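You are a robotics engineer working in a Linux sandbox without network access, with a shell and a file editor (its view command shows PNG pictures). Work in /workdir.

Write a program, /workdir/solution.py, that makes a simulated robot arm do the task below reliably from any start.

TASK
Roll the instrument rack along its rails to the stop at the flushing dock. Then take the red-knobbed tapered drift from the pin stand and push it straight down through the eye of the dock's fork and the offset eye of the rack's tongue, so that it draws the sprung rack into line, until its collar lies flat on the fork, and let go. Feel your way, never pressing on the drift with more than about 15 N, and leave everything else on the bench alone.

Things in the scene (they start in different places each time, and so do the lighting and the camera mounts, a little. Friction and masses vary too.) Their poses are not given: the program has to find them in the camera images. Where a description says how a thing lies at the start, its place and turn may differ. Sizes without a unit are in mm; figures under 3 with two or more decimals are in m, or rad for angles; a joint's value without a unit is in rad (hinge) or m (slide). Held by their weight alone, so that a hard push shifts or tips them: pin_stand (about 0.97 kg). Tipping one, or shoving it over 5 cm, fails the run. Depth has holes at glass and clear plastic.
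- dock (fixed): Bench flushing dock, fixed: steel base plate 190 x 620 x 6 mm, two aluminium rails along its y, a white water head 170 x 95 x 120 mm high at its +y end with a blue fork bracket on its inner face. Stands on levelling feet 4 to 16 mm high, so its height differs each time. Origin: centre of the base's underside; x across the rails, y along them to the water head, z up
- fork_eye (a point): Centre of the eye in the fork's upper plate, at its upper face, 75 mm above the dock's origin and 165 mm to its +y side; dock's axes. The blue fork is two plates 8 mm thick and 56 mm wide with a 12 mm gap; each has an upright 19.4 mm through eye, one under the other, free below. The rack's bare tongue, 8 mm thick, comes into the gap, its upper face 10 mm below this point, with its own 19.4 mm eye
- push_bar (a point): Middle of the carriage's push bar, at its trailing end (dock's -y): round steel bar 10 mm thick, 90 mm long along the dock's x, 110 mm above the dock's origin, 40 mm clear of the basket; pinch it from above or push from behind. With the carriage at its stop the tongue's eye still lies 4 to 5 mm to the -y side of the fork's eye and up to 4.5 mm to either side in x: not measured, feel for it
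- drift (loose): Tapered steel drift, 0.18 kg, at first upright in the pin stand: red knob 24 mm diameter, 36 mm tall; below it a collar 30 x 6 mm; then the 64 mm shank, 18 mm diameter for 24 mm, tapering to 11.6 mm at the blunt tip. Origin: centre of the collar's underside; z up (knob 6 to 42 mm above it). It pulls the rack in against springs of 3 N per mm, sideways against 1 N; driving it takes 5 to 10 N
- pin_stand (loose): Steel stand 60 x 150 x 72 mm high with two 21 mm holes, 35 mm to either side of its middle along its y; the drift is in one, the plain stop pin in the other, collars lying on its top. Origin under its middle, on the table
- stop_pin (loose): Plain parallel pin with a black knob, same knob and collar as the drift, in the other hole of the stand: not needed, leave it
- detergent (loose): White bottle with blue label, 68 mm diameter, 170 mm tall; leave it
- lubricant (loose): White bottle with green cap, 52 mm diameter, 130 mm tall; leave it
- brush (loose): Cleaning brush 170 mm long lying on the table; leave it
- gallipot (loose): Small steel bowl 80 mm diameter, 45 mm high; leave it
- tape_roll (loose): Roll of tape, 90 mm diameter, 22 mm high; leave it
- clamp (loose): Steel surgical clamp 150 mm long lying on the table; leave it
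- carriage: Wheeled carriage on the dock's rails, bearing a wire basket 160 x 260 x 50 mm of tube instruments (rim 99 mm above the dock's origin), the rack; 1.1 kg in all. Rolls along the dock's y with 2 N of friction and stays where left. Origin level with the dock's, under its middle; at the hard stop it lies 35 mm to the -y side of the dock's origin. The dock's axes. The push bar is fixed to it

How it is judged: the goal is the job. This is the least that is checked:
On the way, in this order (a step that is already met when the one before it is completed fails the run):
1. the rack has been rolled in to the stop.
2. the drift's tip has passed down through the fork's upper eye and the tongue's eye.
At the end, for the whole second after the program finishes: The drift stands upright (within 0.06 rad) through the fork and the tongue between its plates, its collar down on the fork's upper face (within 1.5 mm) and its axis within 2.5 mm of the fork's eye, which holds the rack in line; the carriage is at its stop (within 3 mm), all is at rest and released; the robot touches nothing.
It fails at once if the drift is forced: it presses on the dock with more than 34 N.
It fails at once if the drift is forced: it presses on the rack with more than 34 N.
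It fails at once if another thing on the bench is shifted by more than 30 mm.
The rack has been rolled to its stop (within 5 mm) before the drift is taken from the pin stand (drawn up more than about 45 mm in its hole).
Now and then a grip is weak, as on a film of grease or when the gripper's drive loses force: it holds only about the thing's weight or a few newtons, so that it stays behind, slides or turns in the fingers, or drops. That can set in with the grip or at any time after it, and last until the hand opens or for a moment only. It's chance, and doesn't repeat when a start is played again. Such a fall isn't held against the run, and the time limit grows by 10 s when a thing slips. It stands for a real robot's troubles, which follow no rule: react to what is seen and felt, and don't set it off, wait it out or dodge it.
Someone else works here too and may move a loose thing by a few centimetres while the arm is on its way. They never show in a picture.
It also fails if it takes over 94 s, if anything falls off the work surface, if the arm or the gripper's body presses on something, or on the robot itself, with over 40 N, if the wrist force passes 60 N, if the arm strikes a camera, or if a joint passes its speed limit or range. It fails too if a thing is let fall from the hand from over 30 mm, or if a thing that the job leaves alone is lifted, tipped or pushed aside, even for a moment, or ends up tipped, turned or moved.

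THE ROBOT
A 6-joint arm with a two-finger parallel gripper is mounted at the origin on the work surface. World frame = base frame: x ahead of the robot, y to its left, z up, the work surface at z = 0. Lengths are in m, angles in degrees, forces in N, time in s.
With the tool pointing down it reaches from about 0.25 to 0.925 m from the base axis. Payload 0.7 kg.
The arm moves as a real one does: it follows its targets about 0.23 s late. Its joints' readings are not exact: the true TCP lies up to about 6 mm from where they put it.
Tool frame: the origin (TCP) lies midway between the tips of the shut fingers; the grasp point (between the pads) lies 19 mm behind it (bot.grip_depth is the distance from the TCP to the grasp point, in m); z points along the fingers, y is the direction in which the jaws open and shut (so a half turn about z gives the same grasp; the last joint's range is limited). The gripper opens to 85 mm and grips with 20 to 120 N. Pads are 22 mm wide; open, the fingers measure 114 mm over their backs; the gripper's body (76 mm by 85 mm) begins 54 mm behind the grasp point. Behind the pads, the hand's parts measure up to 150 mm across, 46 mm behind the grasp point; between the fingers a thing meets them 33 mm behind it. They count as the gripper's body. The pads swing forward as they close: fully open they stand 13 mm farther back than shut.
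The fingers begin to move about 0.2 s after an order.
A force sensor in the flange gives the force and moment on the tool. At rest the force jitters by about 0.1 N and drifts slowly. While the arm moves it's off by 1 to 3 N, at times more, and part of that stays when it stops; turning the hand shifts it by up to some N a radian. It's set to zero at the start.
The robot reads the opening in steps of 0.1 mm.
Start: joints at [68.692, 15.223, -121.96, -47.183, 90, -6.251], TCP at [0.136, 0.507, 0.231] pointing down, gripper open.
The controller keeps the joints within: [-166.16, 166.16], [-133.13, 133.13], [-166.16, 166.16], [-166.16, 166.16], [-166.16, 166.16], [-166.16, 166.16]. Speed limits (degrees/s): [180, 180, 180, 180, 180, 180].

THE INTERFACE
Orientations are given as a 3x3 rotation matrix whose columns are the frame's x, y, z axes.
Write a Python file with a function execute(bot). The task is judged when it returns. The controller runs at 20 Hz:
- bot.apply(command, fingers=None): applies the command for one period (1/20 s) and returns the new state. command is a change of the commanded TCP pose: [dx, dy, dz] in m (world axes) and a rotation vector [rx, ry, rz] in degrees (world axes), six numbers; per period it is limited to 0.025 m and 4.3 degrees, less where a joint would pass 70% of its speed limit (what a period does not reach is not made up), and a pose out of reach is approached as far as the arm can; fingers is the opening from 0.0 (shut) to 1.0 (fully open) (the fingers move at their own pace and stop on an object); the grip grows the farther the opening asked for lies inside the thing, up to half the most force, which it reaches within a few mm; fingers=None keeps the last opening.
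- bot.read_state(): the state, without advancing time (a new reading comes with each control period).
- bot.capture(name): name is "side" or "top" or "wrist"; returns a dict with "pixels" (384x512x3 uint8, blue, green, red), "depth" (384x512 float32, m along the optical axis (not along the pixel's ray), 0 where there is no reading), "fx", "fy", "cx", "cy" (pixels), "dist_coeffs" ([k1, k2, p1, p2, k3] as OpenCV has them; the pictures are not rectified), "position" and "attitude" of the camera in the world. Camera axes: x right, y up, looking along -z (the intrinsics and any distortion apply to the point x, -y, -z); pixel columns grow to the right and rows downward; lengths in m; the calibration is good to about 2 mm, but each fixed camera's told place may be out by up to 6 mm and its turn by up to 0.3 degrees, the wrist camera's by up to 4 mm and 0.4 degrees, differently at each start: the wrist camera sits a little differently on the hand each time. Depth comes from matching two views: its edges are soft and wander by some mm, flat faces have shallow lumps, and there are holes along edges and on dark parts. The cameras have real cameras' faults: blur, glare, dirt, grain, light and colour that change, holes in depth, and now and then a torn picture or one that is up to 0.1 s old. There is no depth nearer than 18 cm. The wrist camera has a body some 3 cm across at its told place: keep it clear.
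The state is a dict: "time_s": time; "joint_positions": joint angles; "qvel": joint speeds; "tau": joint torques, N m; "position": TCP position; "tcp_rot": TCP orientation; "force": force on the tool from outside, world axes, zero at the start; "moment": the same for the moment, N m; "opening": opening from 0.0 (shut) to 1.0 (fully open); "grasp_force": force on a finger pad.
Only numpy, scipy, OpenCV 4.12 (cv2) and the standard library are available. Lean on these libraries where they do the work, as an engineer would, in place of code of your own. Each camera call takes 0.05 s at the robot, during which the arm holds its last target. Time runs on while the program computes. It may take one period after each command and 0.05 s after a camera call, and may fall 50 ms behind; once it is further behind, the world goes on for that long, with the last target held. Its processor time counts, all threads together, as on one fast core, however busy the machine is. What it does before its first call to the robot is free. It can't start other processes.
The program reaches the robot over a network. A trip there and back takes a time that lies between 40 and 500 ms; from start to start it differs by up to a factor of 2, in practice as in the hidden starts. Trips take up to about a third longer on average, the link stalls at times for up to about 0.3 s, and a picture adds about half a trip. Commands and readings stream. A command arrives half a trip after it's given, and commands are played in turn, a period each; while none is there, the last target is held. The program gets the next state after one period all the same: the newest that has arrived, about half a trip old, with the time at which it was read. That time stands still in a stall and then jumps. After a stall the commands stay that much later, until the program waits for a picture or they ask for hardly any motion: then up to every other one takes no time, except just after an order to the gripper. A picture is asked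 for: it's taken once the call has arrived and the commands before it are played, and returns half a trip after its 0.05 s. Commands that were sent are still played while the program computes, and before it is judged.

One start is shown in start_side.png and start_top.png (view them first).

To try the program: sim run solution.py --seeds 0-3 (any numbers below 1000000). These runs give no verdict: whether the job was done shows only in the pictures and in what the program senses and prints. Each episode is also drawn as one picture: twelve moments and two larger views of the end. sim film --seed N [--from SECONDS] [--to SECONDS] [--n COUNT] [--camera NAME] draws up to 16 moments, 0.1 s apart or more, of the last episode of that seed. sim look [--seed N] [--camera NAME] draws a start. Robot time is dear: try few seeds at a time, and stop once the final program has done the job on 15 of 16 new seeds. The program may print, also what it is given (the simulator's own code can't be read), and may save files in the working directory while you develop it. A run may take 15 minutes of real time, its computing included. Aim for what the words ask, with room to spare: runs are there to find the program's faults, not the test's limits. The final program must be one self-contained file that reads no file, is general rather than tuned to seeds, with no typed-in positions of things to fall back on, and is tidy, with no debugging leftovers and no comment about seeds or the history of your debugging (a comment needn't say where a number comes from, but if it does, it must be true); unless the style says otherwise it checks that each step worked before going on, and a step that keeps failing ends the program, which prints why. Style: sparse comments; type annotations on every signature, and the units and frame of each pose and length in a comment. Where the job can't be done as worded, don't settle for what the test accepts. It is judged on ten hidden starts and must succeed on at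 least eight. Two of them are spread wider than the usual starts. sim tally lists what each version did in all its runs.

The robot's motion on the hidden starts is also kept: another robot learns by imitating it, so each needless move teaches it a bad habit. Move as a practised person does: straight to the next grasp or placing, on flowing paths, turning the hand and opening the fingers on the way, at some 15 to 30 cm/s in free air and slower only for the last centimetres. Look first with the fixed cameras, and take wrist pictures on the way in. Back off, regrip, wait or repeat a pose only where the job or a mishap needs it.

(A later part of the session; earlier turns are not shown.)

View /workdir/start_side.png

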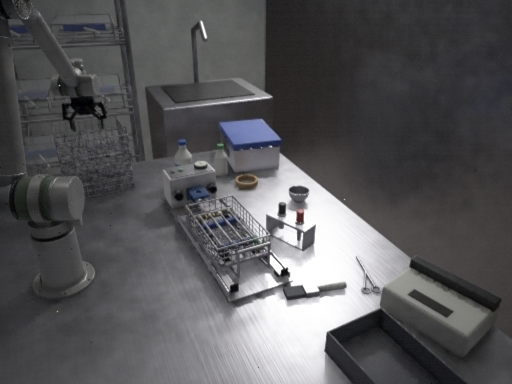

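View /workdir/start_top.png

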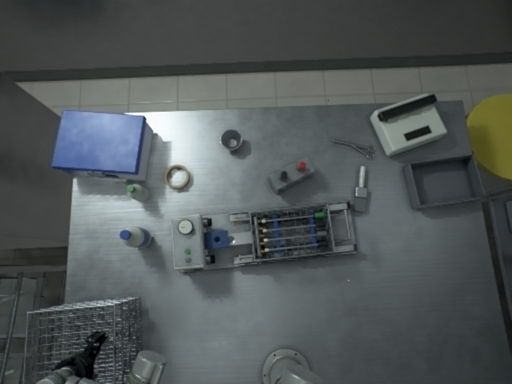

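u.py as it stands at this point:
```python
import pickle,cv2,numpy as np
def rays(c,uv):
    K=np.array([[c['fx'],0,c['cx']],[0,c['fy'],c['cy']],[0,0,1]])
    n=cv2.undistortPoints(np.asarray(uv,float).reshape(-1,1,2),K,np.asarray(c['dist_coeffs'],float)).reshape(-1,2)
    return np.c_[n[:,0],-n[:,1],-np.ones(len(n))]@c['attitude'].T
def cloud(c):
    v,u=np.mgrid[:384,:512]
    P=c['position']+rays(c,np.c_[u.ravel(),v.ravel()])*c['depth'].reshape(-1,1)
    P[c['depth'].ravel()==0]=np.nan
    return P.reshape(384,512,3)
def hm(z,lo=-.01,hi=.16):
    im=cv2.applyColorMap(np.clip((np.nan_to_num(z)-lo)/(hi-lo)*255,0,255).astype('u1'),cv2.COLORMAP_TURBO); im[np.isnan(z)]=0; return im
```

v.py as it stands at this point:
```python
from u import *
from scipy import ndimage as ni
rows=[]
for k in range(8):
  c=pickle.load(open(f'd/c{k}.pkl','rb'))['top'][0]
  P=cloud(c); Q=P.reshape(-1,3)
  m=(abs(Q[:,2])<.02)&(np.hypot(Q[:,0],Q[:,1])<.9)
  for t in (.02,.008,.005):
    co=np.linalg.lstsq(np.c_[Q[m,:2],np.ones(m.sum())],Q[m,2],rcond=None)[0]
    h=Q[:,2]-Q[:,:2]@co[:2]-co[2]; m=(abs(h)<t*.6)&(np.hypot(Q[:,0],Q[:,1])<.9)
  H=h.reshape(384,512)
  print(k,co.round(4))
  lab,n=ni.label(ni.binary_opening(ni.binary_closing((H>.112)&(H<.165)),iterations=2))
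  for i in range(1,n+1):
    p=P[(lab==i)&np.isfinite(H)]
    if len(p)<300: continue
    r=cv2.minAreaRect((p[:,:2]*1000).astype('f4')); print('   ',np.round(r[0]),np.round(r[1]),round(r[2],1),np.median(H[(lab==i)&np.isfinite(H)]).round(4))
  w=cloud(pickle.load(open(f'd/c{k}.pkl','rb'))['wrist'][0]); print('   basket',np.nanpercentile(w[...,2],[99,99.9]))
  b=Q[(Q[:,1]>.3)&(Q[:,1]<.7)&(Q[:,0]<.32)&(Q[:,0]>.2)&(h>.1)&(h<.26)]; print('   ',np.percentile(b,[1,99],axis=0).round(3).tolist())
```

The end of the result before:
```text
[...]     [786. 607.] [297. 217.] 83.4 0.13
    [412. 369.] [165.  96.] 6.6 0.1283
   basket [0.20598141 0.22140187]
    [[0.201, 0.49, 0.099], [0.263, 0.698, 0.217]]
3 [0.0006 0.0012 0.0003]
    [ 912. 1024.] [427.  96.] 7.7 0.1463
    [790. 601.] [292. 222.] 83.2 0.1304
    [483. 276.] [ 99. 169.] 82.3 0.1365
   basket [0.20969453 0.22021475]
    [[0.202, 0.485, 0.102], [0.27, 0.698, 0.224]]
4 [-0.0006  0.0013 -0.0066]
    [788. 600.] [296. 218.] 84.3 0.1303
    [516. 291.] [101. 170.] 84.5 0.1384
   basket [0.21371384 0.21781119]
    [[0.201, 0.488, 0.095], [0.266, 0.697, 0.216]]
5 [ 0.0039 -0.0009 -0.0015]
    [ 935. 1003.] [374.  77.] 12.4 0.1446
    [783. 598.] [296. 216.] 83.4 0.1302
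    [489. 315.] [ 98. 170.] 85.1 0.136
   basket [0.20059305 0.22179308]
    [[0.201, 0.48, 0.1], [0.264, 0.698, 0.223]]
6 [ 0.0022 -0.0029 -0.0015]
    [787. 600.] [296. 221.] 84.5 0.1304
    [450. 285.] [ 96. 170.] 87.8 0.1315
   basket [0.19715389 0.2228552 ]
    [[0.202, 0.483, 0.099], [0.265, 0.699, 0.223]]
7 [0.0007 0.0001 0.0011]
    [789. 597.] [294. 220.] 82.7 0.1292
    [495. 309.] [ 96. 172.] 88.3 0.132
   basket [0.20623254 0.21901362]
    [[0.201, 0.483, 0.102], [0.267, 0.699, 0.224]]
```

```bash
cd /workdir; cat > base.py <<'E'
import cv2, numpy as np, pickle, os
from scipy import ndimage as ni
from scipy.spatial.transform import Rotation as Rot
from u import rays, cloud
DT=.05
def down(yaw):
    c,s=np.cos(yaw),np.sin(yaw); return np.array([[c,s,0],[s,-c,0],[0,0,-1.]])
class Arm:
    def __init__(s,bot):
        s.bot=bot; s.st=bot.read_state(); s.pos=s.st['position'].copy(); s.rot=s.st['tcp_rot'].copy(); s.vel=np.zeros(3); s.log=[]; s.pics=[]
    def step(s,d,r=np.zeros(3),f=None):
        s.st=s.bot.apply(np.r_[d,np.degrees(r)],f); s.pos=s.pos+d; s.rot=Rot.from_rotvec(r).as_matrix()@s.rot; s.vel=np.asarray(d)/DT
        s.log.append((s.pos.copy(),s.st))
    def glide(s,g,rot=None,v=.25,blend=0,f=None,a=.8):
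        while True:
            e=g-s.pos; d=np.linalg.norm(e)
            r=np.zeros(3) if rot is None else Rot.from_matrix(rot@s.rot.T).as_rotvec()
            if d<=max(blend,1e-5) and (blend or np.linalg.norm(r)<1e-4): return
            want=e/max(d,1e-9)*min(v,d/DT,np.sqrt(1.4*a*d) if not blend else v)
            dv=want-s.vel; n=np.linalg.norm(dv)
            vel=s.vel+dv*min(1,a*DT/max(n,1e-9))
            r=r*min(1,v*DT/max(d,1e-9),.05/max(np.linalg.norm(r),1e-9))
            s.step(vel*DT,r,f)
    def wait(s,t,f=None):
        for _ in range(round(t/DT)): s.step(np.zeros(3),f=f)
    def pic(s,tag,n='wrist'):
        c=s.bot.capture(n); s.pics.append((tag,c,s.bot.read_state())); return c
def coarse(c):
    P=cloud(c); Q=P.reshape(-1,3); near=np.hypot(Q[:,0],Q[:,1])<.9
    m=(abs(Q[:,2])<.02)&near
    for t in (.012,.005,.003):
        co=np.linalg.lstsq(np.c_[Q[m,:2],np.ones(m.sum())],Q[m,2],rcond=None)[0]
        h=Q[:,2]-Q[:,:2]@co[:2]-co[2]; m=(abs(h)<t)&near
    H=h.reshape(384,512)
    lab,n=ni.label(ni.binary_opening(ni.binary_closing((H>.112)&(H<.165)),iterations=2))
    for i in range(1,n+1):
        m=(lab==i)&np.isfinite(H); p=P[m]
        if len(p)<300: continue
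        r=cv2.minAreaRect((p[:,:2]*1000).astype('f4'))
        if abs(min(r[1])-97)<15 and abs(max(r[1])-170)<20: break
    cen=np.array(r[0])/1000; a=np.radians(r[2]+(0 if r[1][0]<r[1][1] else 90)); ey=np.array([np.cos(a),np.sin(a)]); ey*=np.sign(ey[1]); z0=np.median(H[m])-.126
    ex=np.array([ey[1],-ey[0]]); X=(Q[:,:2]-cen)@ex; Y=(Q[:,:2]-cen)@ey
    b=(abs(X)<.08)&(Y<-.44)&(Y>-.65)&(h-z0>.104)&(h-z0<.13)
    b&=abs(Y-np.median(Y[b]))<.012
    bar=Q[b,:2].mean(0); ey=(cen-bar)/np.linalg.norm(cen-bar)
    px=c['pixels'].reshape(-1,3).astype(float)
    red=(px[:,2]>1.5*px[:,1])&(px[:,2]>1.5*px[:,0])&(h>.1)&(h<.125)&near
    knob=np.median(Q[red,:2],axis=0)
    print('head',cen,'z0',z0,'bar',bar,np.linalg.norm(cen-bar),b.sum(),'knob',knob,red.sum())
    return cen,ey,z0,bar,knob
def save(arm,pre):
    k=0
    while os.path.exists(f'/workdir/d/{pre}{k}.pkl'):k+=1
    pickle.dump((arm.log,arm.pics),open(f'/workdir/d/{pre}{k}.pkl','wb'))
E
cat > survey.py <<'E'
import sys; sys.path.insert(0,'/workdir')
from base import *
def execute(bot):
    A=Arm(bot)
    try: run(A)
    finally: save(A,'s')
def run(A):
    cen,ey,z0,bar,knob=coarse(A.pic('top','top'))
    R=down(np.arctan2(ey[1],ey[0])); eye=np.r_[cen-.0975*ey,z0+.075]; Y=np.r_[ey,0]; Z=np.array([0,0,1.])
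    A.glide(A.pos+[.02,-.02,.06],blend=.03)
    A.glide(eye+.12*Z,R); A.wait(.5); A.pic('fork')
    b=np.r_[bar,z0+.11]
    A.glide(b-.03*Y+.08*Z,f=0); A.wait(.5); A.pic('bar')
    A.glide(b-.03*Y-.012*Z,v=.1); A.wait(.5); A.pic('bar2')
    f0=A.st['force'].copy()
    for i in range(300):
        A.step(Y*.0005)
        if (f0-A.st['force'])@Y>9: break
    A.wait(1); A.pic('stop')
    A.glide(A.pos-.01*Y,v=.1); A.glide(A.pos+.08*Z,blend=.02,f=.55)
    A.glide(eye+.1*Z); A.wait(.5); A.pic('fork2')
    A.glide(eye+.06*Z+.0*Y); A.wait(.5); A.pic('fork3')
    A.glide(eye+.1*Z-.06*Y); A.wait(.5); A.pic('fork4')
    A.glide(np.r_[knob,.19]); A.wait(.5); A.pic('knob')
    A.glide(np.r_[knob,.135]); A.wait(.5); A.pic('knob2')
E
python3 -c "
from base import *
for k in range(8): coarse(pickle.load(open(f'd/c{k}.pkl','rb'))['top'][0])"
sim run survey.py --seeds 0-1
cat > v.py <<'E'
from u import *
import sys
log,pics=pickle.load(open(sys.argv[1],'rb'))
ims=[c['pixels'] for t,c,s in pics if t!='top']
while len(ims)%3: ims.append(ims[0]*0)
cv2.imwrite('d/a.png',np.vstack([np.hstack(ims[i:i+3]) for i in range(0,len(ims),3)]))
E
python3 v.py d/s0.pkl
```

View /workdir/d/a.png

```text
head [0.53649982 0.27048969] z0 0.0005610228222554525 bar [ 0.46699072 -0.24759051] 0.5227223006459677 41 knob [ 0.71168701 -0.01461858] 24
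head [0.48858466 0.30288766] z0 0.01037997690535053 bar [ 0.42809675 -0.21485127] 0.521260391126849 46 knob [ 0.70678458 -0.04621838] 26
head [0.41184399 0.36899054] z0 0.0023300018737152095 bar [ 0.48217654 -0.16893023] 0.5424992381145867 39 knob [0.61643054 0.10375532] 23
head [0.48291501 0.27557346] z0 0.010548560763124881 bar [ 0.41345047 -0.25259094] 0.5327128227101111 49 knob [0.63715799 0.06930647] 32
head [0.51627368 0.29084534] z0 0.01237377160397607 bar [ 0.45095632 -0.23666237] 0.5315362041717949 48 knob [0.67037495 0.09868309] 32
head [0.48855023 0.31520834] z0 0.010019150673767907 bar [ 0.44356889 -0.22559829] 0.5426740651800701 42 knob [0.67394356 0.076154  ] 18
head [0.44955087 0.2850697 ] z0 0.005531649697695068 bar [ 0.42994612 -0.23123065] 0.5166724282677995 53 knob [0.60585632 0.1188248 ] 39
head [0.49536194 0.30873035] z0 0.006018076237805009 bar [ 0.45826679 -0.24119485] 0.5511749031384384 38 knob [ 0.70820456 -0.07502749] 8
seed 0: ran (27.35 s, 0.41 s of it while the program computed)
  peaks (forces smoothed over 0.04 s; joint_speed as a share of its limit): {'wrist_N': 18.65, 'joint_speed': 0.22}
  printed:
    head [0.53649982 0.27048969] z0 0.0005610228222554525 bar [ 0.46699072 -0.24759051] 0.5227223006459677 41 knob [ 0.71168701 -0.01461858] 24
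seed 1: ran (27.62 s, 0.27 s of it while the program computed)
  peaks (forces smoothed over 0.04 s; joint_speed as a share of its limit): {'wrist_N': 21.19, 'joint_speed': 0.24}
  printed:
    head [0.41184399 0.36899054] z0 0.0023300018737152095 bar [ 0.48217654 -0.16893023] 0.5424992381145867 39 knob [0.61643054 0.10375532] 23
seed 0 drawn, picture: /workdir/pics/film_10_0.png
seed 1 drawn, picture: /workdir/pics/film_10_1.png
2 run
```

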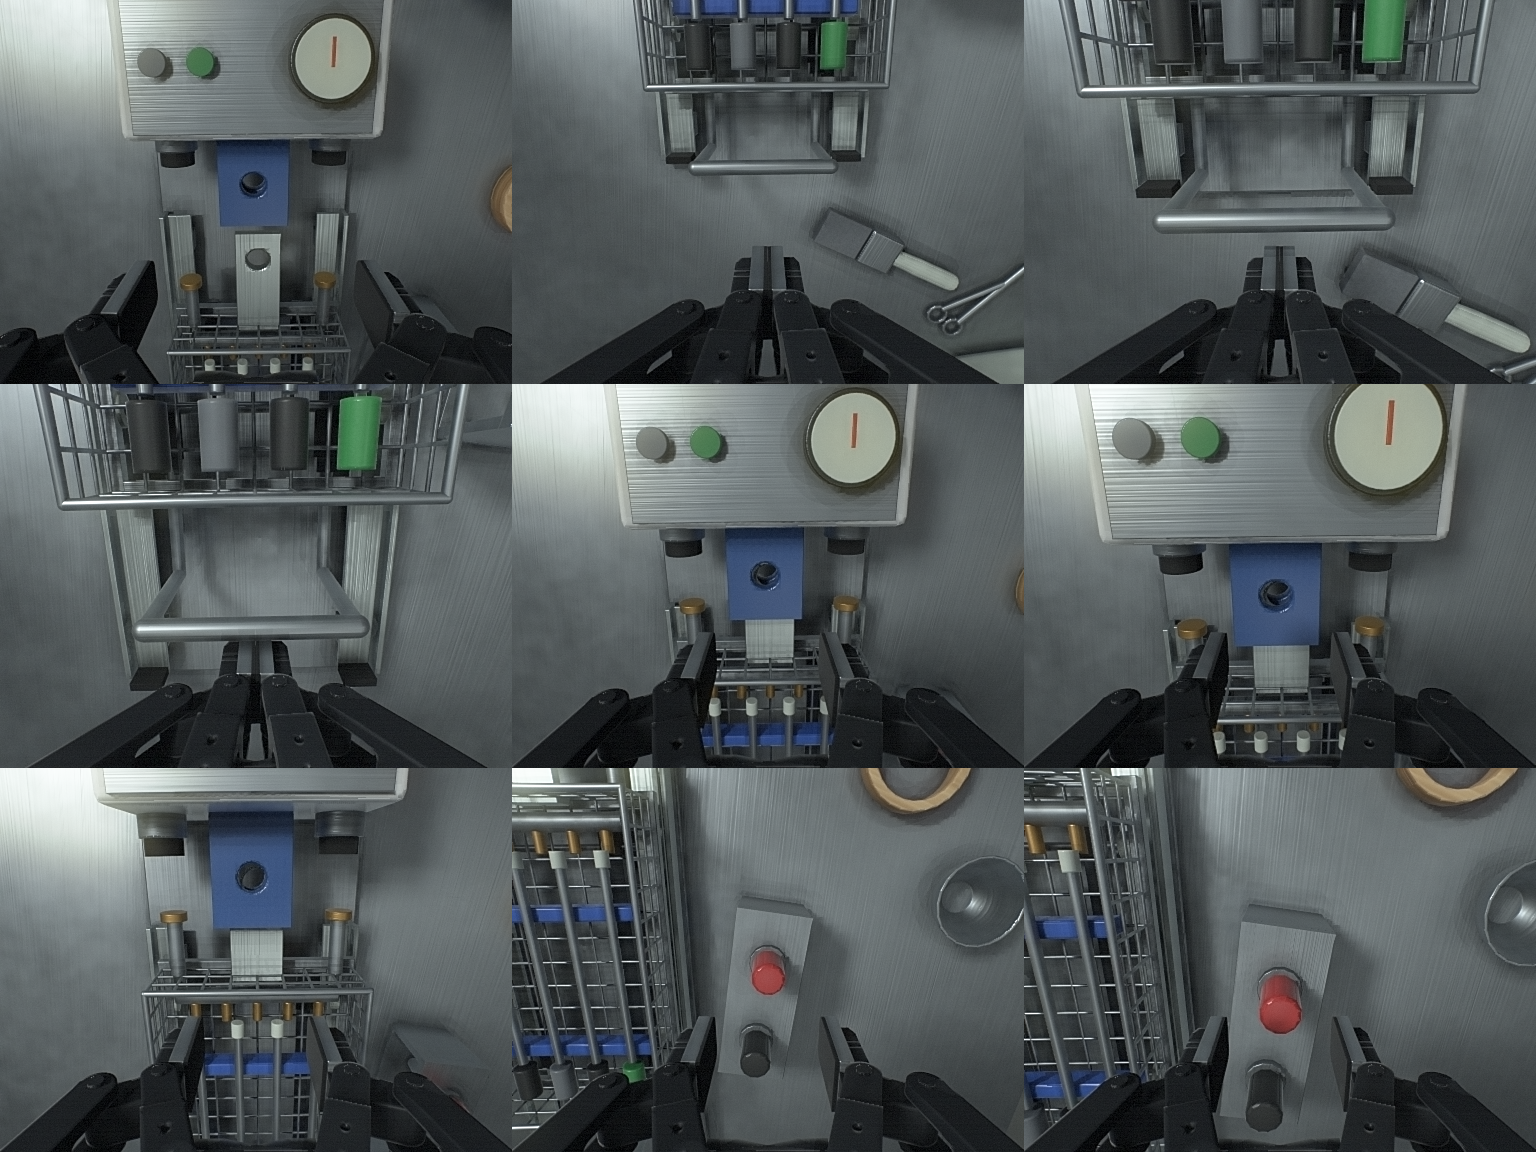

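```bash
cd /workdir; cat > w.py <<'E'
from u import *
for k in (0,1):
  log,pics=pickle.load(open(f'd/s{k}.pkl','rb'))
  T={t:s['time_s'] for t,c,s in pics}; print(T)
  L=[(p,s) for p,s in log if T['bar2']<s['time_s']<T['stop']]
  p0=L[0][0]; Y=L[-1][0]-p0; Y/=np.linalg.norm(Y)
  for i,(p,s) in enumerate(L):
    if i%6==0 or i>len(L)-40: print(f"{s['time_s']:.2f} cmd {(p-p0)@Y*1e3:.2f} act {(s['position']-p0)@Y*1e3:.2f} dz {(s['position']-p)[2]*1e3:.2f} F {s['force'].round(1)} M {s['moment'].round(2)}")
  for t,c,s in pics[1:]: print(t,(s['tcp_rot'].T@(c['position']-s['position'])*1e3).round(2), s['force'].round(1))
log,pics=pickle.load(open(f'd/s0.pkl','rb'))
D={t:c for t,c,s in pics}
cv2.imwrite('d/a.png',np.vstack([np.hstack([cv2.resize(x[y:y+160,176:336],None,fx=3,fy=3,interpolation=cv2.INTER_CUBIC) for x in (D[t]['pixels'],hm(cloud(D[t])[...,2],.04,.13))]) for t,y in (('fork',130),('fork3',150),('knob2',160))]))
E
python3 w.py
```

View /workdir/d/a.png

View /workdir/pics/film_10_0.png

```text
{'top': 0.1083, 'fork': 3.1333, 'bar': 6.075, 'bar2': 7.8333, 'stop': 17.2667, 'fork2': 20.7, 'fork3': 21.75, 'fork4': 23.075, 'knob': 24.975, 'knob2': 26.2333}
7.89 cmd 0.00 act -0.28 dz 0.72 F [1.4 1.6 0.5] M [ 0.02 -0.01 -0.03]
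8.18 cmd 3.00 act 0.04 dz 0.42 F [1.8 1.7 0.7] M [ 0.03 -0.   -0.01]
8.48 cmd 6.00 act 1.36 dz -0.18 F [1.5 1.5 0.3] M [ 0.02  0.01 -0.03]
8.78 cmd 9.00 act 6.06 dz -0.83 F [1.4 1.7 0. ] M [ 0.    0.01 -0.02]
9.09 cmd 12.00 act 9.50 dz -0.45 F [ 1.4  1.2 -0.1] M [ 0.    0.   -0.02]
9.39 cmd 15.00 act 12.08 dz 0.35 F [ 1.6 -0.6 -1.6] M [-0.38 -0.07 -0.02]
9.68 cmd 18.00 act 15.17 dz 0.47 F [ 1.9 -0.6 -1.4] M [-0.37 -0.05 -0.03]
9.98 cmd 21.00 act 18.20 dz 0.49 F [ 1.3 -0.6 -1.7] M [-0.38  0.   -0.01]
10.29 cmd 24.00 act 21.29 dz 0.49 F [ 1.9 -1.  -1.5] M [-0.4  -0.01 -0.02]
10.59 cmd 27.00 act 24.27 dz 0.51 F [ 1.5 -0.6 -1.4] M [-0.39  0.01 -0.02]
10.88 cmd 30.00 act 27.18 dz 0.51 F [ 1.9 -0.8 -1.2] M [-0.39  0.02 -0.01]
11.19 cmd 33.00 act 30.26 dz 0.52 F [ 1.3 -0.6 -1.1] M [-0.38  0.01 -0.02]
11.48 cmd 36.00 act 33.17 dz 0.51 F [ 1.5 -1.  -1.1] M [-0.38  0.05 -0.02]
11.79 cmd 39.00 act 36.31 dz 0.51 F [ 1.1 -0.9 -1.4] M [-0.39  0.09 -0.02]
12.09 cmd 42.00 act 39.30 dz 0.52 F [ 1.3 -1.1 -0.9] M [-0.39  0.08 -0.02]
12.38 cmd 45.00 act 42.22 dz 0.51 F [ 1.  -1.1 -1. ] M [-0.4   0.07 -0.02]
12.69 cmd 48.00 act 45.34 dz 0.52 F [ 0.5 -0.4 -0. ] M [-0.39  0.12 -0.01]
12.98 cmd 51.00 act 48.26 dz 0.52 F [ 1.  -1.  -0.7] M [-0.38  0.12 -0.01]
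13.28 cmd 54.00 act 51.26 dz 0.52 F [ 0.9 -0.5 -0.4] M [-0.39  0.14 -0.01]
13.58 cmd 57.00 act 54.25 dz 0.52 F [ 0.5 -0.9 -0.5] M [-0.4   0.13 -0.  ]
13.88 cmd 60.00 act 57.25 dz 0.52 F [ 0.9 -0.7 -0.8] M [-0.4   0.11 -0.02]
14.19 cmd 63.00 act 60.34 dz 0.52 F [ 1.  -0.7 -0.1] M [-0.38  0.13 -0.03]
14.48 cmd 66.00 act 63.25 dz 0.52 F [ 0.2 -0.6 -0.8] M [-0.39  0.13 -0.01]
14.79 cmd 69.00 act 66.33 dz 0.52 F [ 0.9 -1.  -0.3] M [-0.38  0.13 -0.02]
15.08 cmd 72.00 act 69.25 dz 0.53 F [ 0.7 -1.2 -0.2] M [-0.38  0.12 -0.01]
15.18 cmd 73.00 act 70.24 dz 0.53 F [ 0.6 -1.1 -0.3] M [-0.39  0.1  -0.01]
15.23 cmd 73.50 act 70.75 dz 0.53 F [ 0.5 -0.8 -0.3] M [-0.38  0.12 -0.03]
15.29 cmd 74.00 act 71.33 dz 0.53 F [ 0.7 -0.8 -0.5] M [-0.4   0.11 -0.02]
15.33 cmd 74.50 act 71.75 dz 0.53 F [ 0.7 -1.  -0.6] M [-0.38  0.12 -0.01]
15.39 cmd 75.00 act 72.33 dz 0.53 F [ 0.8 -1.  -0.3] M [-0.38  0.1  -0.01]
15.43 cmd 75.50 act 72.75 dz 0.53 F [ 0.9 -1.   0.1] M [-0.39  0.13 -0.03]
15.48 cmd 76.00 act 73.24 dz 0.53 F [ 0.9 -1.1 -0.2] M [-0.38  0.11 -0.  ]
15.53 cmd 76.50 act 73.75 dz 0.53 F [ 0.8 -0.9 -0.4] M [-0.39  0.12 -0.01]
15.53 cmd 77.00 act 73.75 dz 0.53 F [ 0.8 -0.9 -0.4] M [-0.39  0.12 -0.01]
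15.63 cmd 77.50 act 74.75 dz 0.53 F [ 0.6 -1.2 -0.6] M [-0.38  0.1  -0.02]
15.68 cmd 78.00 act 75.25 dz 0.53 F [ 0.6 -0.7 -0.5] M [-0.38  0.11 -0.01]
15.74 cmd 78.50 act 75.80 dz 0.54 F [ 0.5 -0.6 -0.4] M [-0.38  0.12 -0.  ]
15.78 cmd 79.00 act 76.17 dz 0.53 F [ 0.4 -0.8 -0.6] M [-0.38  0.12 -0.01]
15.83 cmd 79.50 act 76.61 dz 0.53 F [ 0.5 -0.8 -0.3] M [-0.39  0.12  0.  ]
15.89 cmd 80.00 act 77.15 dz 0.52 F [ 0.4 -0.8 -0.6] M [-0.39  0.1   0.01]
15.93 cmd 80.50 act 77.54 dz 0.53 F [ 0.4 -0.7 -0.1] M [-0.39  0.1  -0.  ]
15.99 cmd 81.00 act 77.66 dz 0.61 F [ 0.9 -5.2 -1.8] M [-1.15  0.03 -0.  ]
16.03 cmd 81.50 act 77.70 dz 0.65 F [ 0.8 -6.5 -2.5] M [-1.39 -0.03 -0.01]
16.09 cmd 82.00 act 77.74 dz 0.69 F [ 1.6 -8.5 -3.4] M [-1.74 -0.14 -0.01]
16.13 cmd 82.00 act 77.77 dz 0.72 F [ 2.  -9.7 -4.2] M [-2.02 -0.21 -0.03]
16.18 cmd 82.00 act 77.80 dz 0.76 F [  2.6 -11.2  -4.9] M [-2.32 -0.3  -0.01]
16.24 cmd 82.00 act 77.84 dz 0.80 F [  3.1 -13.2  -5.8] M [-2.67 -0.39 -0.03]
16.29 cmd 82.00 act 77.87 dz 0.84 F [  3.7 -14.7  -6.8] M [-2.97 -0.49 -0.04]
16.34 cmd 82.00 act 77.90 dz 0.87 F [  4.1 -16.   -7.6] M [-3.2  -0.56 -0.04]
16.38 cmd 82.00 act 77.91 dz 0.87 F [  4.3 -16.6  -7.9] M [-3.3  -0.58 -0.03]
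16.43 cmd 82.00 act 77.92 dz 0.89 F [  4.5 -17.1  -8.2] M [-3.35 -0.6  -0.05]
16.49 cmd 82.00 act 77.92 dz 0.90 F [  4.4 -17.2  -8.2] M [-3.43 -0.64 -0.05]
16.53 cmd 82.00 act 77.92 dz 0.91 F [  4.6 -17.2  -8.5] M [-3.46 -0.65 -0.05]
16.58 cmd 82.00 act 77.93 dz 0.91 F [  4.7 -17.5  -8.6] M [-3.47 -0.64 -0.06]
16.63 cmd 82.00 act 77.92 dz 0.91 F [  4.8 -17.5  -8.8] M [-3.49 -0.67 -0.04]
16.69 cmd 82.00 act 77.93 dz 0.91 F [  4.7 -17.7  -8.5] M [-3.47 -0.69 -0.04]
16.74 cmd 82.00 act 77.93 dz 0.91 F [  4.9 -17.5  -8.5] M [-3.49 -0.67 -0.04]
16.78 cmd 82.00 act 77.93 dz 0.91 F [  4.5 -17.7  -8.7] M [-3.48 -0.66 -0.06]
16.83 cmd 82.00 act 77.92 dz 0.91 F [  4.7 -17.7  -8.9] M [-3.49 -0.67 -0.05]
16.88 cmd 82.00 act 77.92 dz 0.92 F [  4.7 -17.8  -8.8] M [-3.48 -0.67 -0.04]
16.93 cmd 82.00 act 77.93 dz 0.91 F [  4.8 -17.6  -8.8] M [-3.49 -0.67 -0.06]
16.98 cmd 82.00 act 77.93 dz 0.92 F [  4.8 -17.7  -8.6] M [-3.49 -0.66 -0.05]
17.03 cmd 82.00 act 77.92 dz 0.91 F [  4.9 -17.8  -8.6] M [-3.49 -0.68 -0.05]
17.08 cmd 82.00 act 77.93 dz 0.91 F [  4.7 -17.7  -8.5] M [-3.49 -0.68 -0.04]
fork [  80.25   -1.38 -141.63] [0.7 2.  0.5]
bar [  80.24   -1.24 -141.54] [1.  1.9 0.4]
bar2 [  80.11   -1.22 -141.61] [1.2 1.7 0.6]
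stop [  80.13   -1.24 -141.52] [  4.8 -17.6  -8.7]
fork2 [  79.92   -1.22 -141.61] [1.7 1.  0.5]
fork3 [  80.17   -1.11 -141.74] [1.6 1.8 0.6]
fork4 [  80.22   -1.24 -141.42] [1.5 2.6 0.4]
knob [  80.2    -1.33 -141.56] [ 1.2  1.8 -0. ]
knob2 [  80.13   -1.19 -141.67] [1.7 1.5 0.2]
{'top': 0.125, 'fork': 3.8583, 'bar': 6.7333, 'bar2': 8.5083, 'stop': 16.5167, 'fork2': 19.9667, 'fork3': 21.0583, 'fork4': 22.525, 'knob': 24.6083, 'knob2': 26.0167}
8.55 cmd 0.00 act -0.25 dz 0.71 F [-1.2  0.3  0.2] M [ 0.01  0.03 -0.  ]
8.86 cmd 3.00 act -0.05 dz 0.44 F [-1.   0.2  0.1] M [0.01 0.04 0.  ]
9.16 cmd 6.00 act 1.11 dz -0.07 F [-1.   0.   0.1] M [0.01 0.04 0.  ]
9.45 cmd 9.00 act 5.78 dz -0.60 F [-1.2 -0.  -0.2] M [ 0.01  0.04 -0.  ]
9.76 cmd 12.00 act 9.33 dz -1.07 F [-1.1 -0.6 -0.2] M [-0.01  0.04  0.01]
10.05 cmd 15.00 act 11.98 dz 0.24 F [-1.5 -0.1 -0.2] M [-0.    0.05  0.02]
10.35 cmd 18.00 act 14.94 dz 0.48 F [-1.1 -0.5 -0.2] M [0.01 0.05 0.  ]
10.65 cmd 21.00 act 17.60 dz 0.55 F [-1.1 -2.3 -0.5] M [-0.4   0.09 -0.  ]
10.96 cmd 24.00 act 20.92 dz 0.54 F [-1.3 -2.  -0.9] M [-0.36  0.11  0.  ]
11.25 cmd 27.00 act 23.88 dz 0.54 F [-1.8 -2.3 -0.8] M [-0.37  0.15  0.  ]
11.56 cmd 30.00 act 26.97 dz 0.53 F [-1.8 -2.1 -0.3] M [-0.37  0.13 -0.01]
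11.85 cmd 33.00 act 29.90 dz 0.53 F [-1.6 -2.3 -0.2] M [-0.36  0.12  0.  ]
12.16 cmd 36.00 act 32.98 dz 0.52 F [-1.5 -1.9 -0.3] M [-0.35  0.13 -0.  ]
12.45 cmd 39.00 act 35.89 dz 0.52 F [-2.  -2.   0.2] M [-0.35  0.16  0.01]
12.75 cmd 42.00 act 38.89 dz 0.52 F [-1.9 -2.   0.4] M [-0.35  0.13  0.01]
13.05 cmd 45.00 act 41.89 dz 0.52 F [-1.5 -2.3  0.4] M [-0.36  0.15  0.01]
13.36 cmd 48.00 act 44.97 dz 0.52 F [-2.1 -2.2  0.4] M [-0.37  0.19  0.01]
13.65 cmd 51.00 act 47.94 dz 0.50 F [-2.2 -2.2  0.2] M [-0.37  0.21  0.01]
13.95 cmd 54.00 act 50.94 dz 0.51 F [-2.7 -1.9  0.7] M [-0.34  0.21  0.  ]
14.25 cmd 57.00 act 53.93 dz 0.51 F [-2.2 -1.9  0.9] M [-0.34  0.21  0.01]
14.38 cmd 58.50 act 55.27 dz 0.50 F [-2.2 -2.3  0.6] M [-0.34  0.2   0.02]
14.46 cmd 59.00 act 56.02 dz 0.50 F [-2.1 -2.4  0.6] M [-0.36  0.23  0.03]
14.50 cmd 59.50 act 56.43 dz 0.51 F [-2.1 -1.9  0.9] M [-0.35  0.25  0.01]
14.53 cmd 60.00 act 56.78 dz 0.51 F [-2.  -2.2  1. ] M [-0.36  0.23  0.02]
14.60 cmd 60.50 act 57.44 dz 0.50 F [-2.2 -2.   0.7] M [-0.37  0.22  0.01]
14.66 cmd 61.00 act 58.02 dz 0.51 F [-2.3 -2.2  0.4] M [-0.35  0.21  0.02]
14.71 cmd 61.50 act 58.52 dz 0.50 F [-2.2 -2.1  0.5] M [-0.33  0.21  0.  ]
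14.75 cmd 62.00 act 58.93 dz 0.51 F [-2.3 -2.2  0.5] M [-0.36  0.22  0.03]
14.81 cmd 62.50 act 59.52 dz 0.51 F [-1.9 -1.9  0.8] M [-0.34  0.24  0.01]
14.86 cmd 63.00 act 60.02 dz 0.50 F [-2.3 -2.2  0.6] M [-0.35  0.23  0.02]
14.91 cmd 63.50 act 60.52 dz 0.50 F [-2.2 -2.3  0.5] M [-0.35  0.22  0.02]
14.96 cmd 64.00 act 61.03 dz 0.50 F [-2.2 -1.9  0.7] M [-0.34  0.24  0.02]
15.01 cmd 64.50 act 61.52 dz 0.51 F [-2.5 -2.1  0.7] M [-0.34  0.23  0.01]
15.05 cmd 65.00 act 61.94 dz 0.50 F [-2.2 -2.3  1. ] M [-0.37  0.22  0.01]
15.09 cmd 65.50 act 62.35 dz 0.51 F [-2.5 -2.   1. ] M [-0.33  0.25  0.02]
15.15 cmd 66.00 act 62.94 dz 0.50 F [-2.9 -2.1  0.8] M [-0.35  0.26  0.03]
15.19 cmd 66.50 act 63.31 dz 0.52 F [-2.6 -3.4  0.9] M [-0.63  0.3   0.  ]
15.26 cmd 67.00 act 63.41 dz 0.60 F [-3.6 -7.6 -0.5] M [-1.33  0.46  0.01]
15.31 cmd 67.50 act 63.44 dz 0.63 F [-3.5 -9.  -1.1] M [-1.6   0.44 -0.  ]
15.36 cmd 67.50 act 63.47 dz 0.66 F [ -3.3 -10.7  -1.8] M [-1.87  0.45 -0.  ]
15.39 cmd 67.50 act 63.50 dz 0.68 F [ -3.4 -11.7  -2.3] M [-2.07  0.45 -0.  ]
15.46 cmd 67.50 act 63.54 dz 0.72 F [ -3.2 -13.6  -3. ] M [-2.47  0.45 -0.  ]
15.51 cmd 67.50 act 63.57 dz 0.75 F [ -3.5 -15.4  -4. ] M [-2.75  0.44 -0.02]
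15.56 cmd 67.50 act 63.59 dz 0.78 F [ -3.5 -16.8  -4.3] M [-2.98  0.44 -0.  ]
15.61 cmd 67.50 act 63.60 dz 0.80 F [ -3.5 -17.3  -4.8] M [-3.1   0.43 -0.02]
15.63 cmd 67.50 act 63.60 dz 0.80 F [ -3.1 -17.4  -4.9] M [-3.16  0.43 -0.02]
15.70 cmd 67.50 act 63.62 dz 0.81 F [ -3.2 -17.8  -5. ] M [-3.21  0.43 -0.03]
15.75 cmd 67.50 act 63.62 dz 0.82 F [ -3.  -18.   -5.3] M [-3.23  0.43 -0.02]
15.80 cmd 67.50 act 63.62 dz 0.81 F [ -3.1 -18.   -5.3] M [-3.25  0.42 -0.01]
15.86 cmd 67.50 act 63.61 dz 0.81 F [ -3.1 -18.1  -5.3] M [-3.27  0.41 -0.01]
15.90 cmd 67.50 act 63.62 dz 0.82 F [ -3.  -18.1  -5.3] M [-3.26  0.43 -0.02]
15.96 cmd 67.50 act 63.61 dz 0.81 F [ -3.1 -18.1  -5.3] M [-3.26  0.41 -0.03]
16.01 cmd 67.50 act 63.62 dz 0.82 F [ -3.  -18.   -5.2] M [-3.27  0.41 -0.01]
16.06 cmd 67.50 act 63.62 dz 0.81 F [ -2.9 -18.1  -5.4] M [-3.28  0.41 -0.01]
16.08 cmd 67.50 act 63.62 dz 0.82 F [ -3.  -18.3  -5.4] M [-3.28  0.41 -0.02]
16.16 cmd 67.50 act 63.62 dz 0.82 F [ -3.  -17.9  -5.4] M [-3.28  0.4  -0.02]
16.21 cmd 67.50 act 63.62 dz 0.82 F [ -3.2 -18.1  -5.4] M [-3.27  0.42 -0.  ]
16.24 cmd 67.50 act 63.61 dz 0.82 F [ -3.2 -18.2  -5.2] M [-3.28  0.41 -0.01]
16.30 cmd 67.50 act 63.62 dz 0.82 F [ -2.9 -18.2  -5.4] M [-3.27  0.41 -0.02]
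fork [  80.25   -1.42 -141.64] [-1.5  0.3 -0.1]
bar [  80.29   -1.25 -141.55] [-0.9  0.7  0. ]
bar2 [  80.12   -1.21 -141.64] [-1.1  0.4  0.2]
stop [  80.13   -1.23 -141.52] [ -3.1 -18.   -5.1]
fork2 [  79.9    -1.22 -141.66] [-1.  -0.1  0.4]
fork3 [  80.17   -1.13 -141.74] [-1.2  0.2  0.4]
fork4 [  80.19   -1.24 -141.47] [-1.   0.8 -0.3]
knob [  80.22   -1.36 -141.62] [-1.1  0.5  0.3]
knob2 [  80.13   -1.19 -141.83] [-1.1  0.2  0.7]
```

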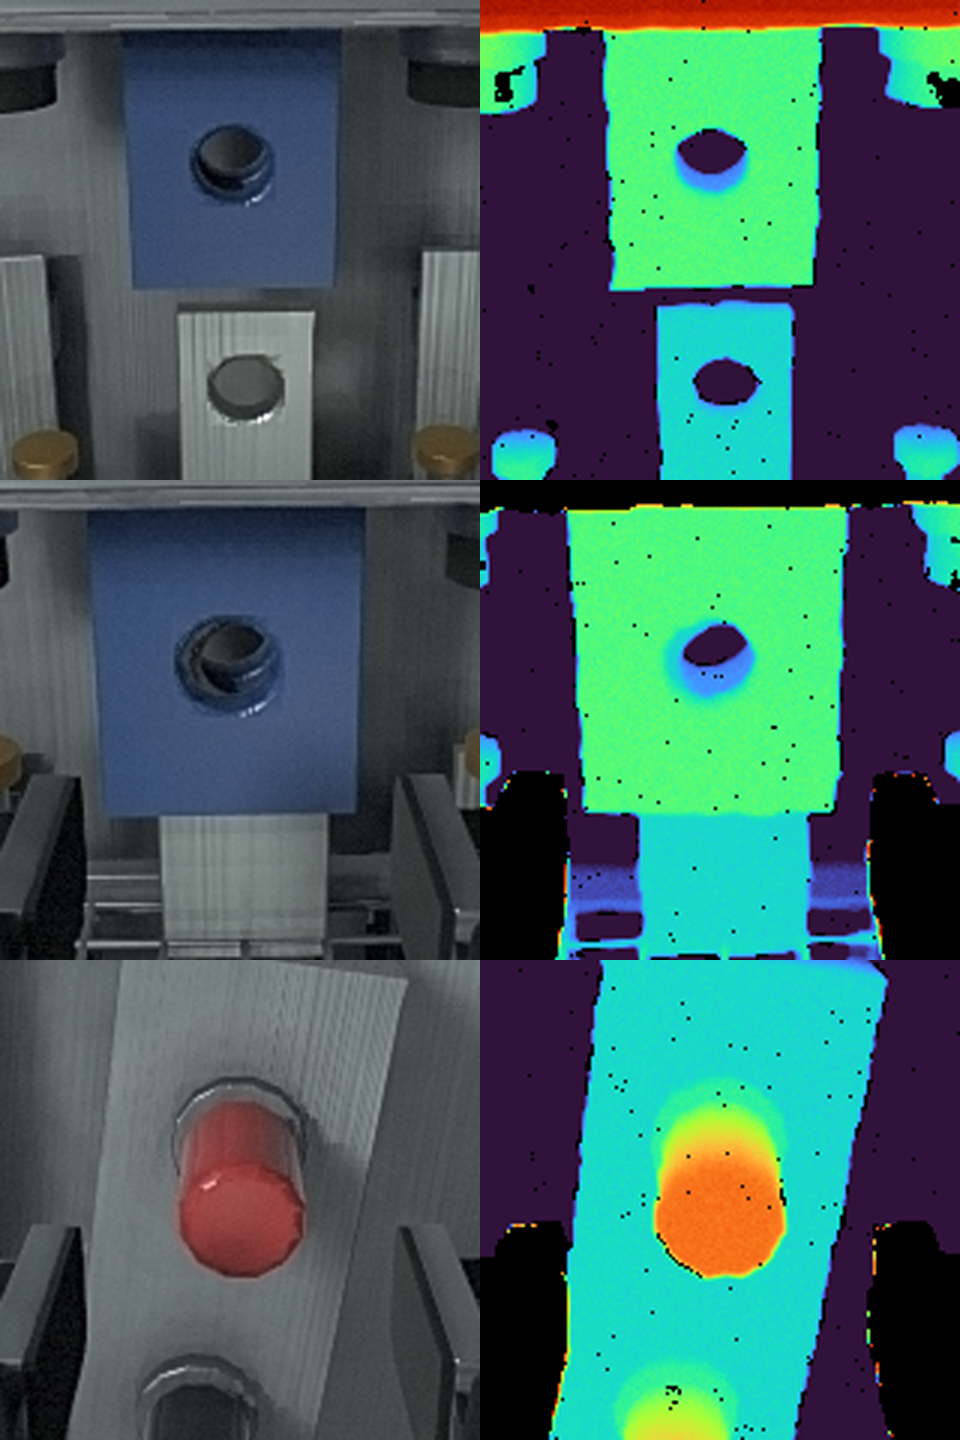

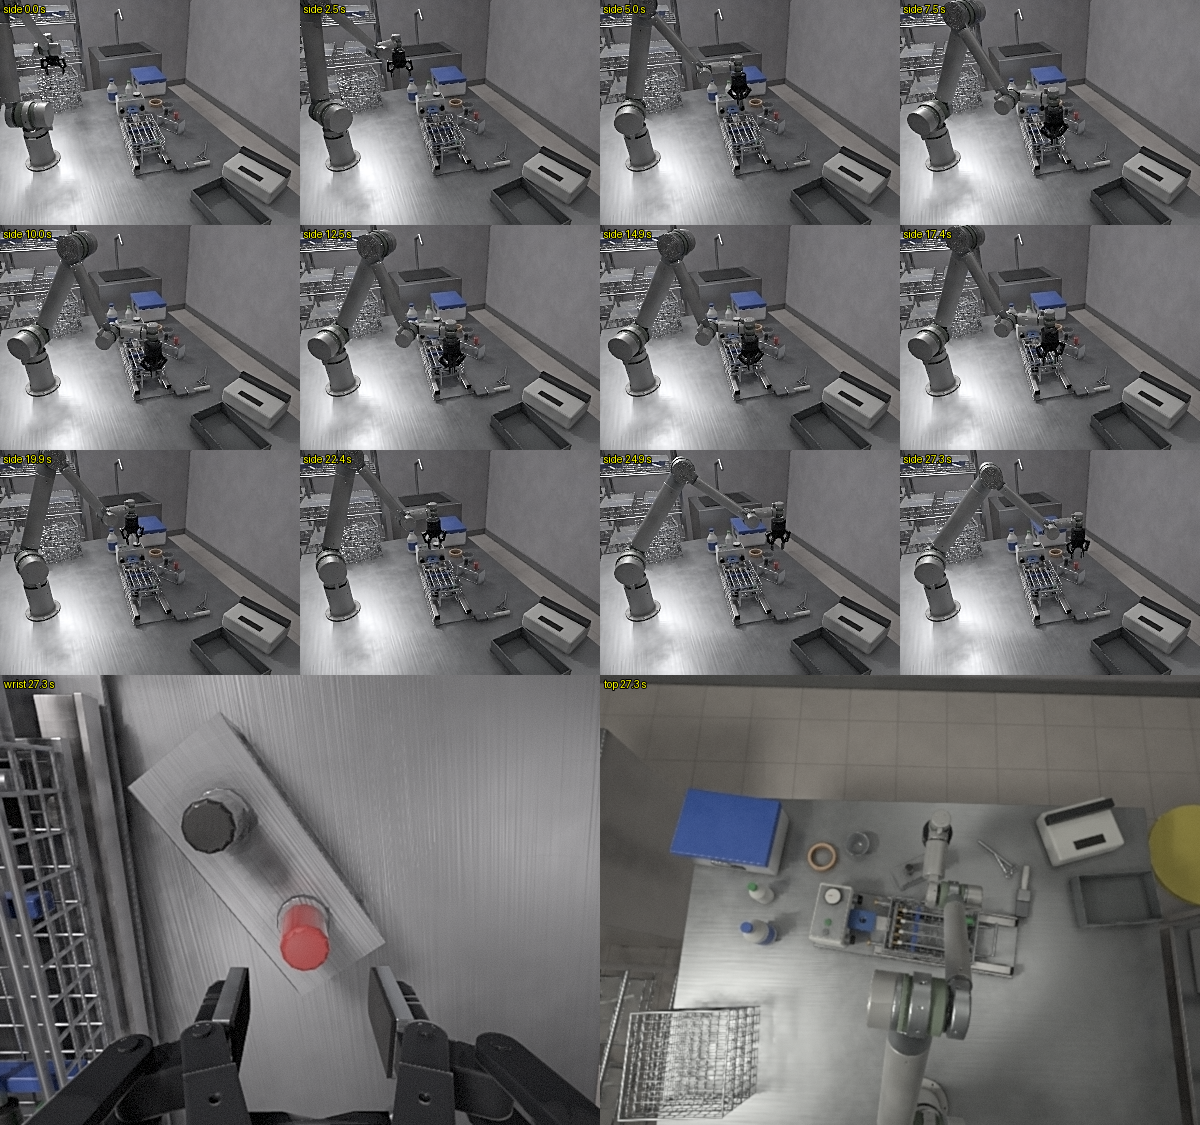

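```bash
cd /workdir; cat > w.py <<'E'
from base import *
def proj(c,P):
    q=(P.reshape(-1,3)-c['position'])@c['attitude']*[1,-1,-1]
    K=np.array([[c['fx'],0,c['cx']],[0,c['fy'],c['cy']],[0,0,1]])
    return cv2.projectPoints(q,np.zeros(3),np.zeros(3),K,c['dist_coeffs'])[0].reshape(P.shape[:-1]+(2,)).astype('f4')
rows=[]
for k in (0,1):
  log,pics=pickle.load(open(f'd/s{k}.pkl','rb')); D={t:c for t,c,s in pics}
  cen,ey,z0,bar,knob=coarse(D['top']); Y=np.r_[ey,0]; X=np.r_[ey[1],-ey[0],0]; ims=[]
  for t in ('fork','fork2','fork3','fork4'):
    c=D[t]; P=cloud(c); px=c['pixels'].astype(float); e=np.r_[cen-.0975*ey,z0+.075]
    m=(px[...,0]>1.3*px[...,2])&(np.linalg.norm(P-e,axis=2)<.06); z=np.median(P[m][:,2]); m&=abs(P[...,2]-z)<.003
    q=P[m]-e; xs=np.percentile(q@X,[1,99]); y=np.percentile(q@Y,[.5,99.5])
    pl=np.linalg.lstsq(np.c_[q@X,q@Y,np.ones(len(q))],q[:,2],rcond=None)[0]
    print(t,'z',round((z-e[2])*1e3,1),'x',(xs.mean()*1e3).round(1),(np.ptp(xs)*1e3).round(1),'y',(y*1e3).round(1),pl.round(4))
    o=e+xs.mean()*X+y[0]*Y; o[2]=z
    gy,gx=np.mgrid[.07:-.03:-.0002,-.035:.035:.0002]
    uv=proj(c,o+gx[...,None]*X+gy[...,None]*Y); im=cv2.remap(c['pixels'],uv,None,cv2.INTER_CUBIC)
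    im=cv2.convertScaleAbs(im,alpha=1.8)
    for yy in range(0,500,50): im[yy,::4]=(0,255,255)
    ims.append(im[:500,:350])
  rows.append(np.hstack(ims))
  c=D['bar']; P=cloud(c); b=np.r_[bar,z0+.11]; q=P[(np.linalg.norm(P-b,axis=2)<.03)&(P[...,2]>b[2]-.012)]-b
  print('bar',np.percentile(q@Y,[2,50,98]),np.percentile(q[:,2],[2,50,98]))
cv2.imwrite('d/a.png',np.vstack(rows))
E
python3 w.py
```

View /workdir/d/a.png

```text
head [0.41184399 0.36899054] z0 0.0023300018737152095 bar [ 0.48217654 -0.16893023] 0.5424992381145867 39 knob [0.61643054 0.10375532] 23
fork z -0.7 x -3.3 53.9 y [-34.1  35.5] [-0.0124 -0.0071 -0.0006]
fork2 z -0.6 x -3.2 53.8 y [-34.7  35.4] [-0.0117 -0.0061 -0.0006]
fork3 z -0.6 x -2.9 54.1 y [-34.1  34. ] [-0.0117 -0.0071 -0.0006]
fork4 z -0.9 x -4.1 54.0 y [-33.8  43.1] [-0.014  -0.0049 -0.0009]
bar [-0.0117051  -0.00341712 -0.0001888 ] [-0.00982588  0.00358272  0.00545641]
head [0.53649982 0.27048969] z0 0.0005610228222554525 bar [ 0.46699072 -0.24759051] 0.5227223006459677 41 knob [ 0.71168701 -0.01461858] 24
fork z 0.4 x -1.6 53.3 y [-28.   41.6] [-0.0156 -0.0072  0.0005]
fork2 z 0.4 x -1.5 53.5 y [-28.   41.5] [-0.0159 -0.0067  0.0005]
fork3 z 0.4 x -0.9 53.7 y [-28.1  40.1] [-0.0154 -0.0066  0.0005]
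fork4 z 0.1 x -2.3 53.7 y [-28.5  48.2] [-0.0142 -0.0057  0.0002]
bar [-0.0064697   0.00132622  0.00478958] [-0.0091875   0.00485176  0.00673005]
```

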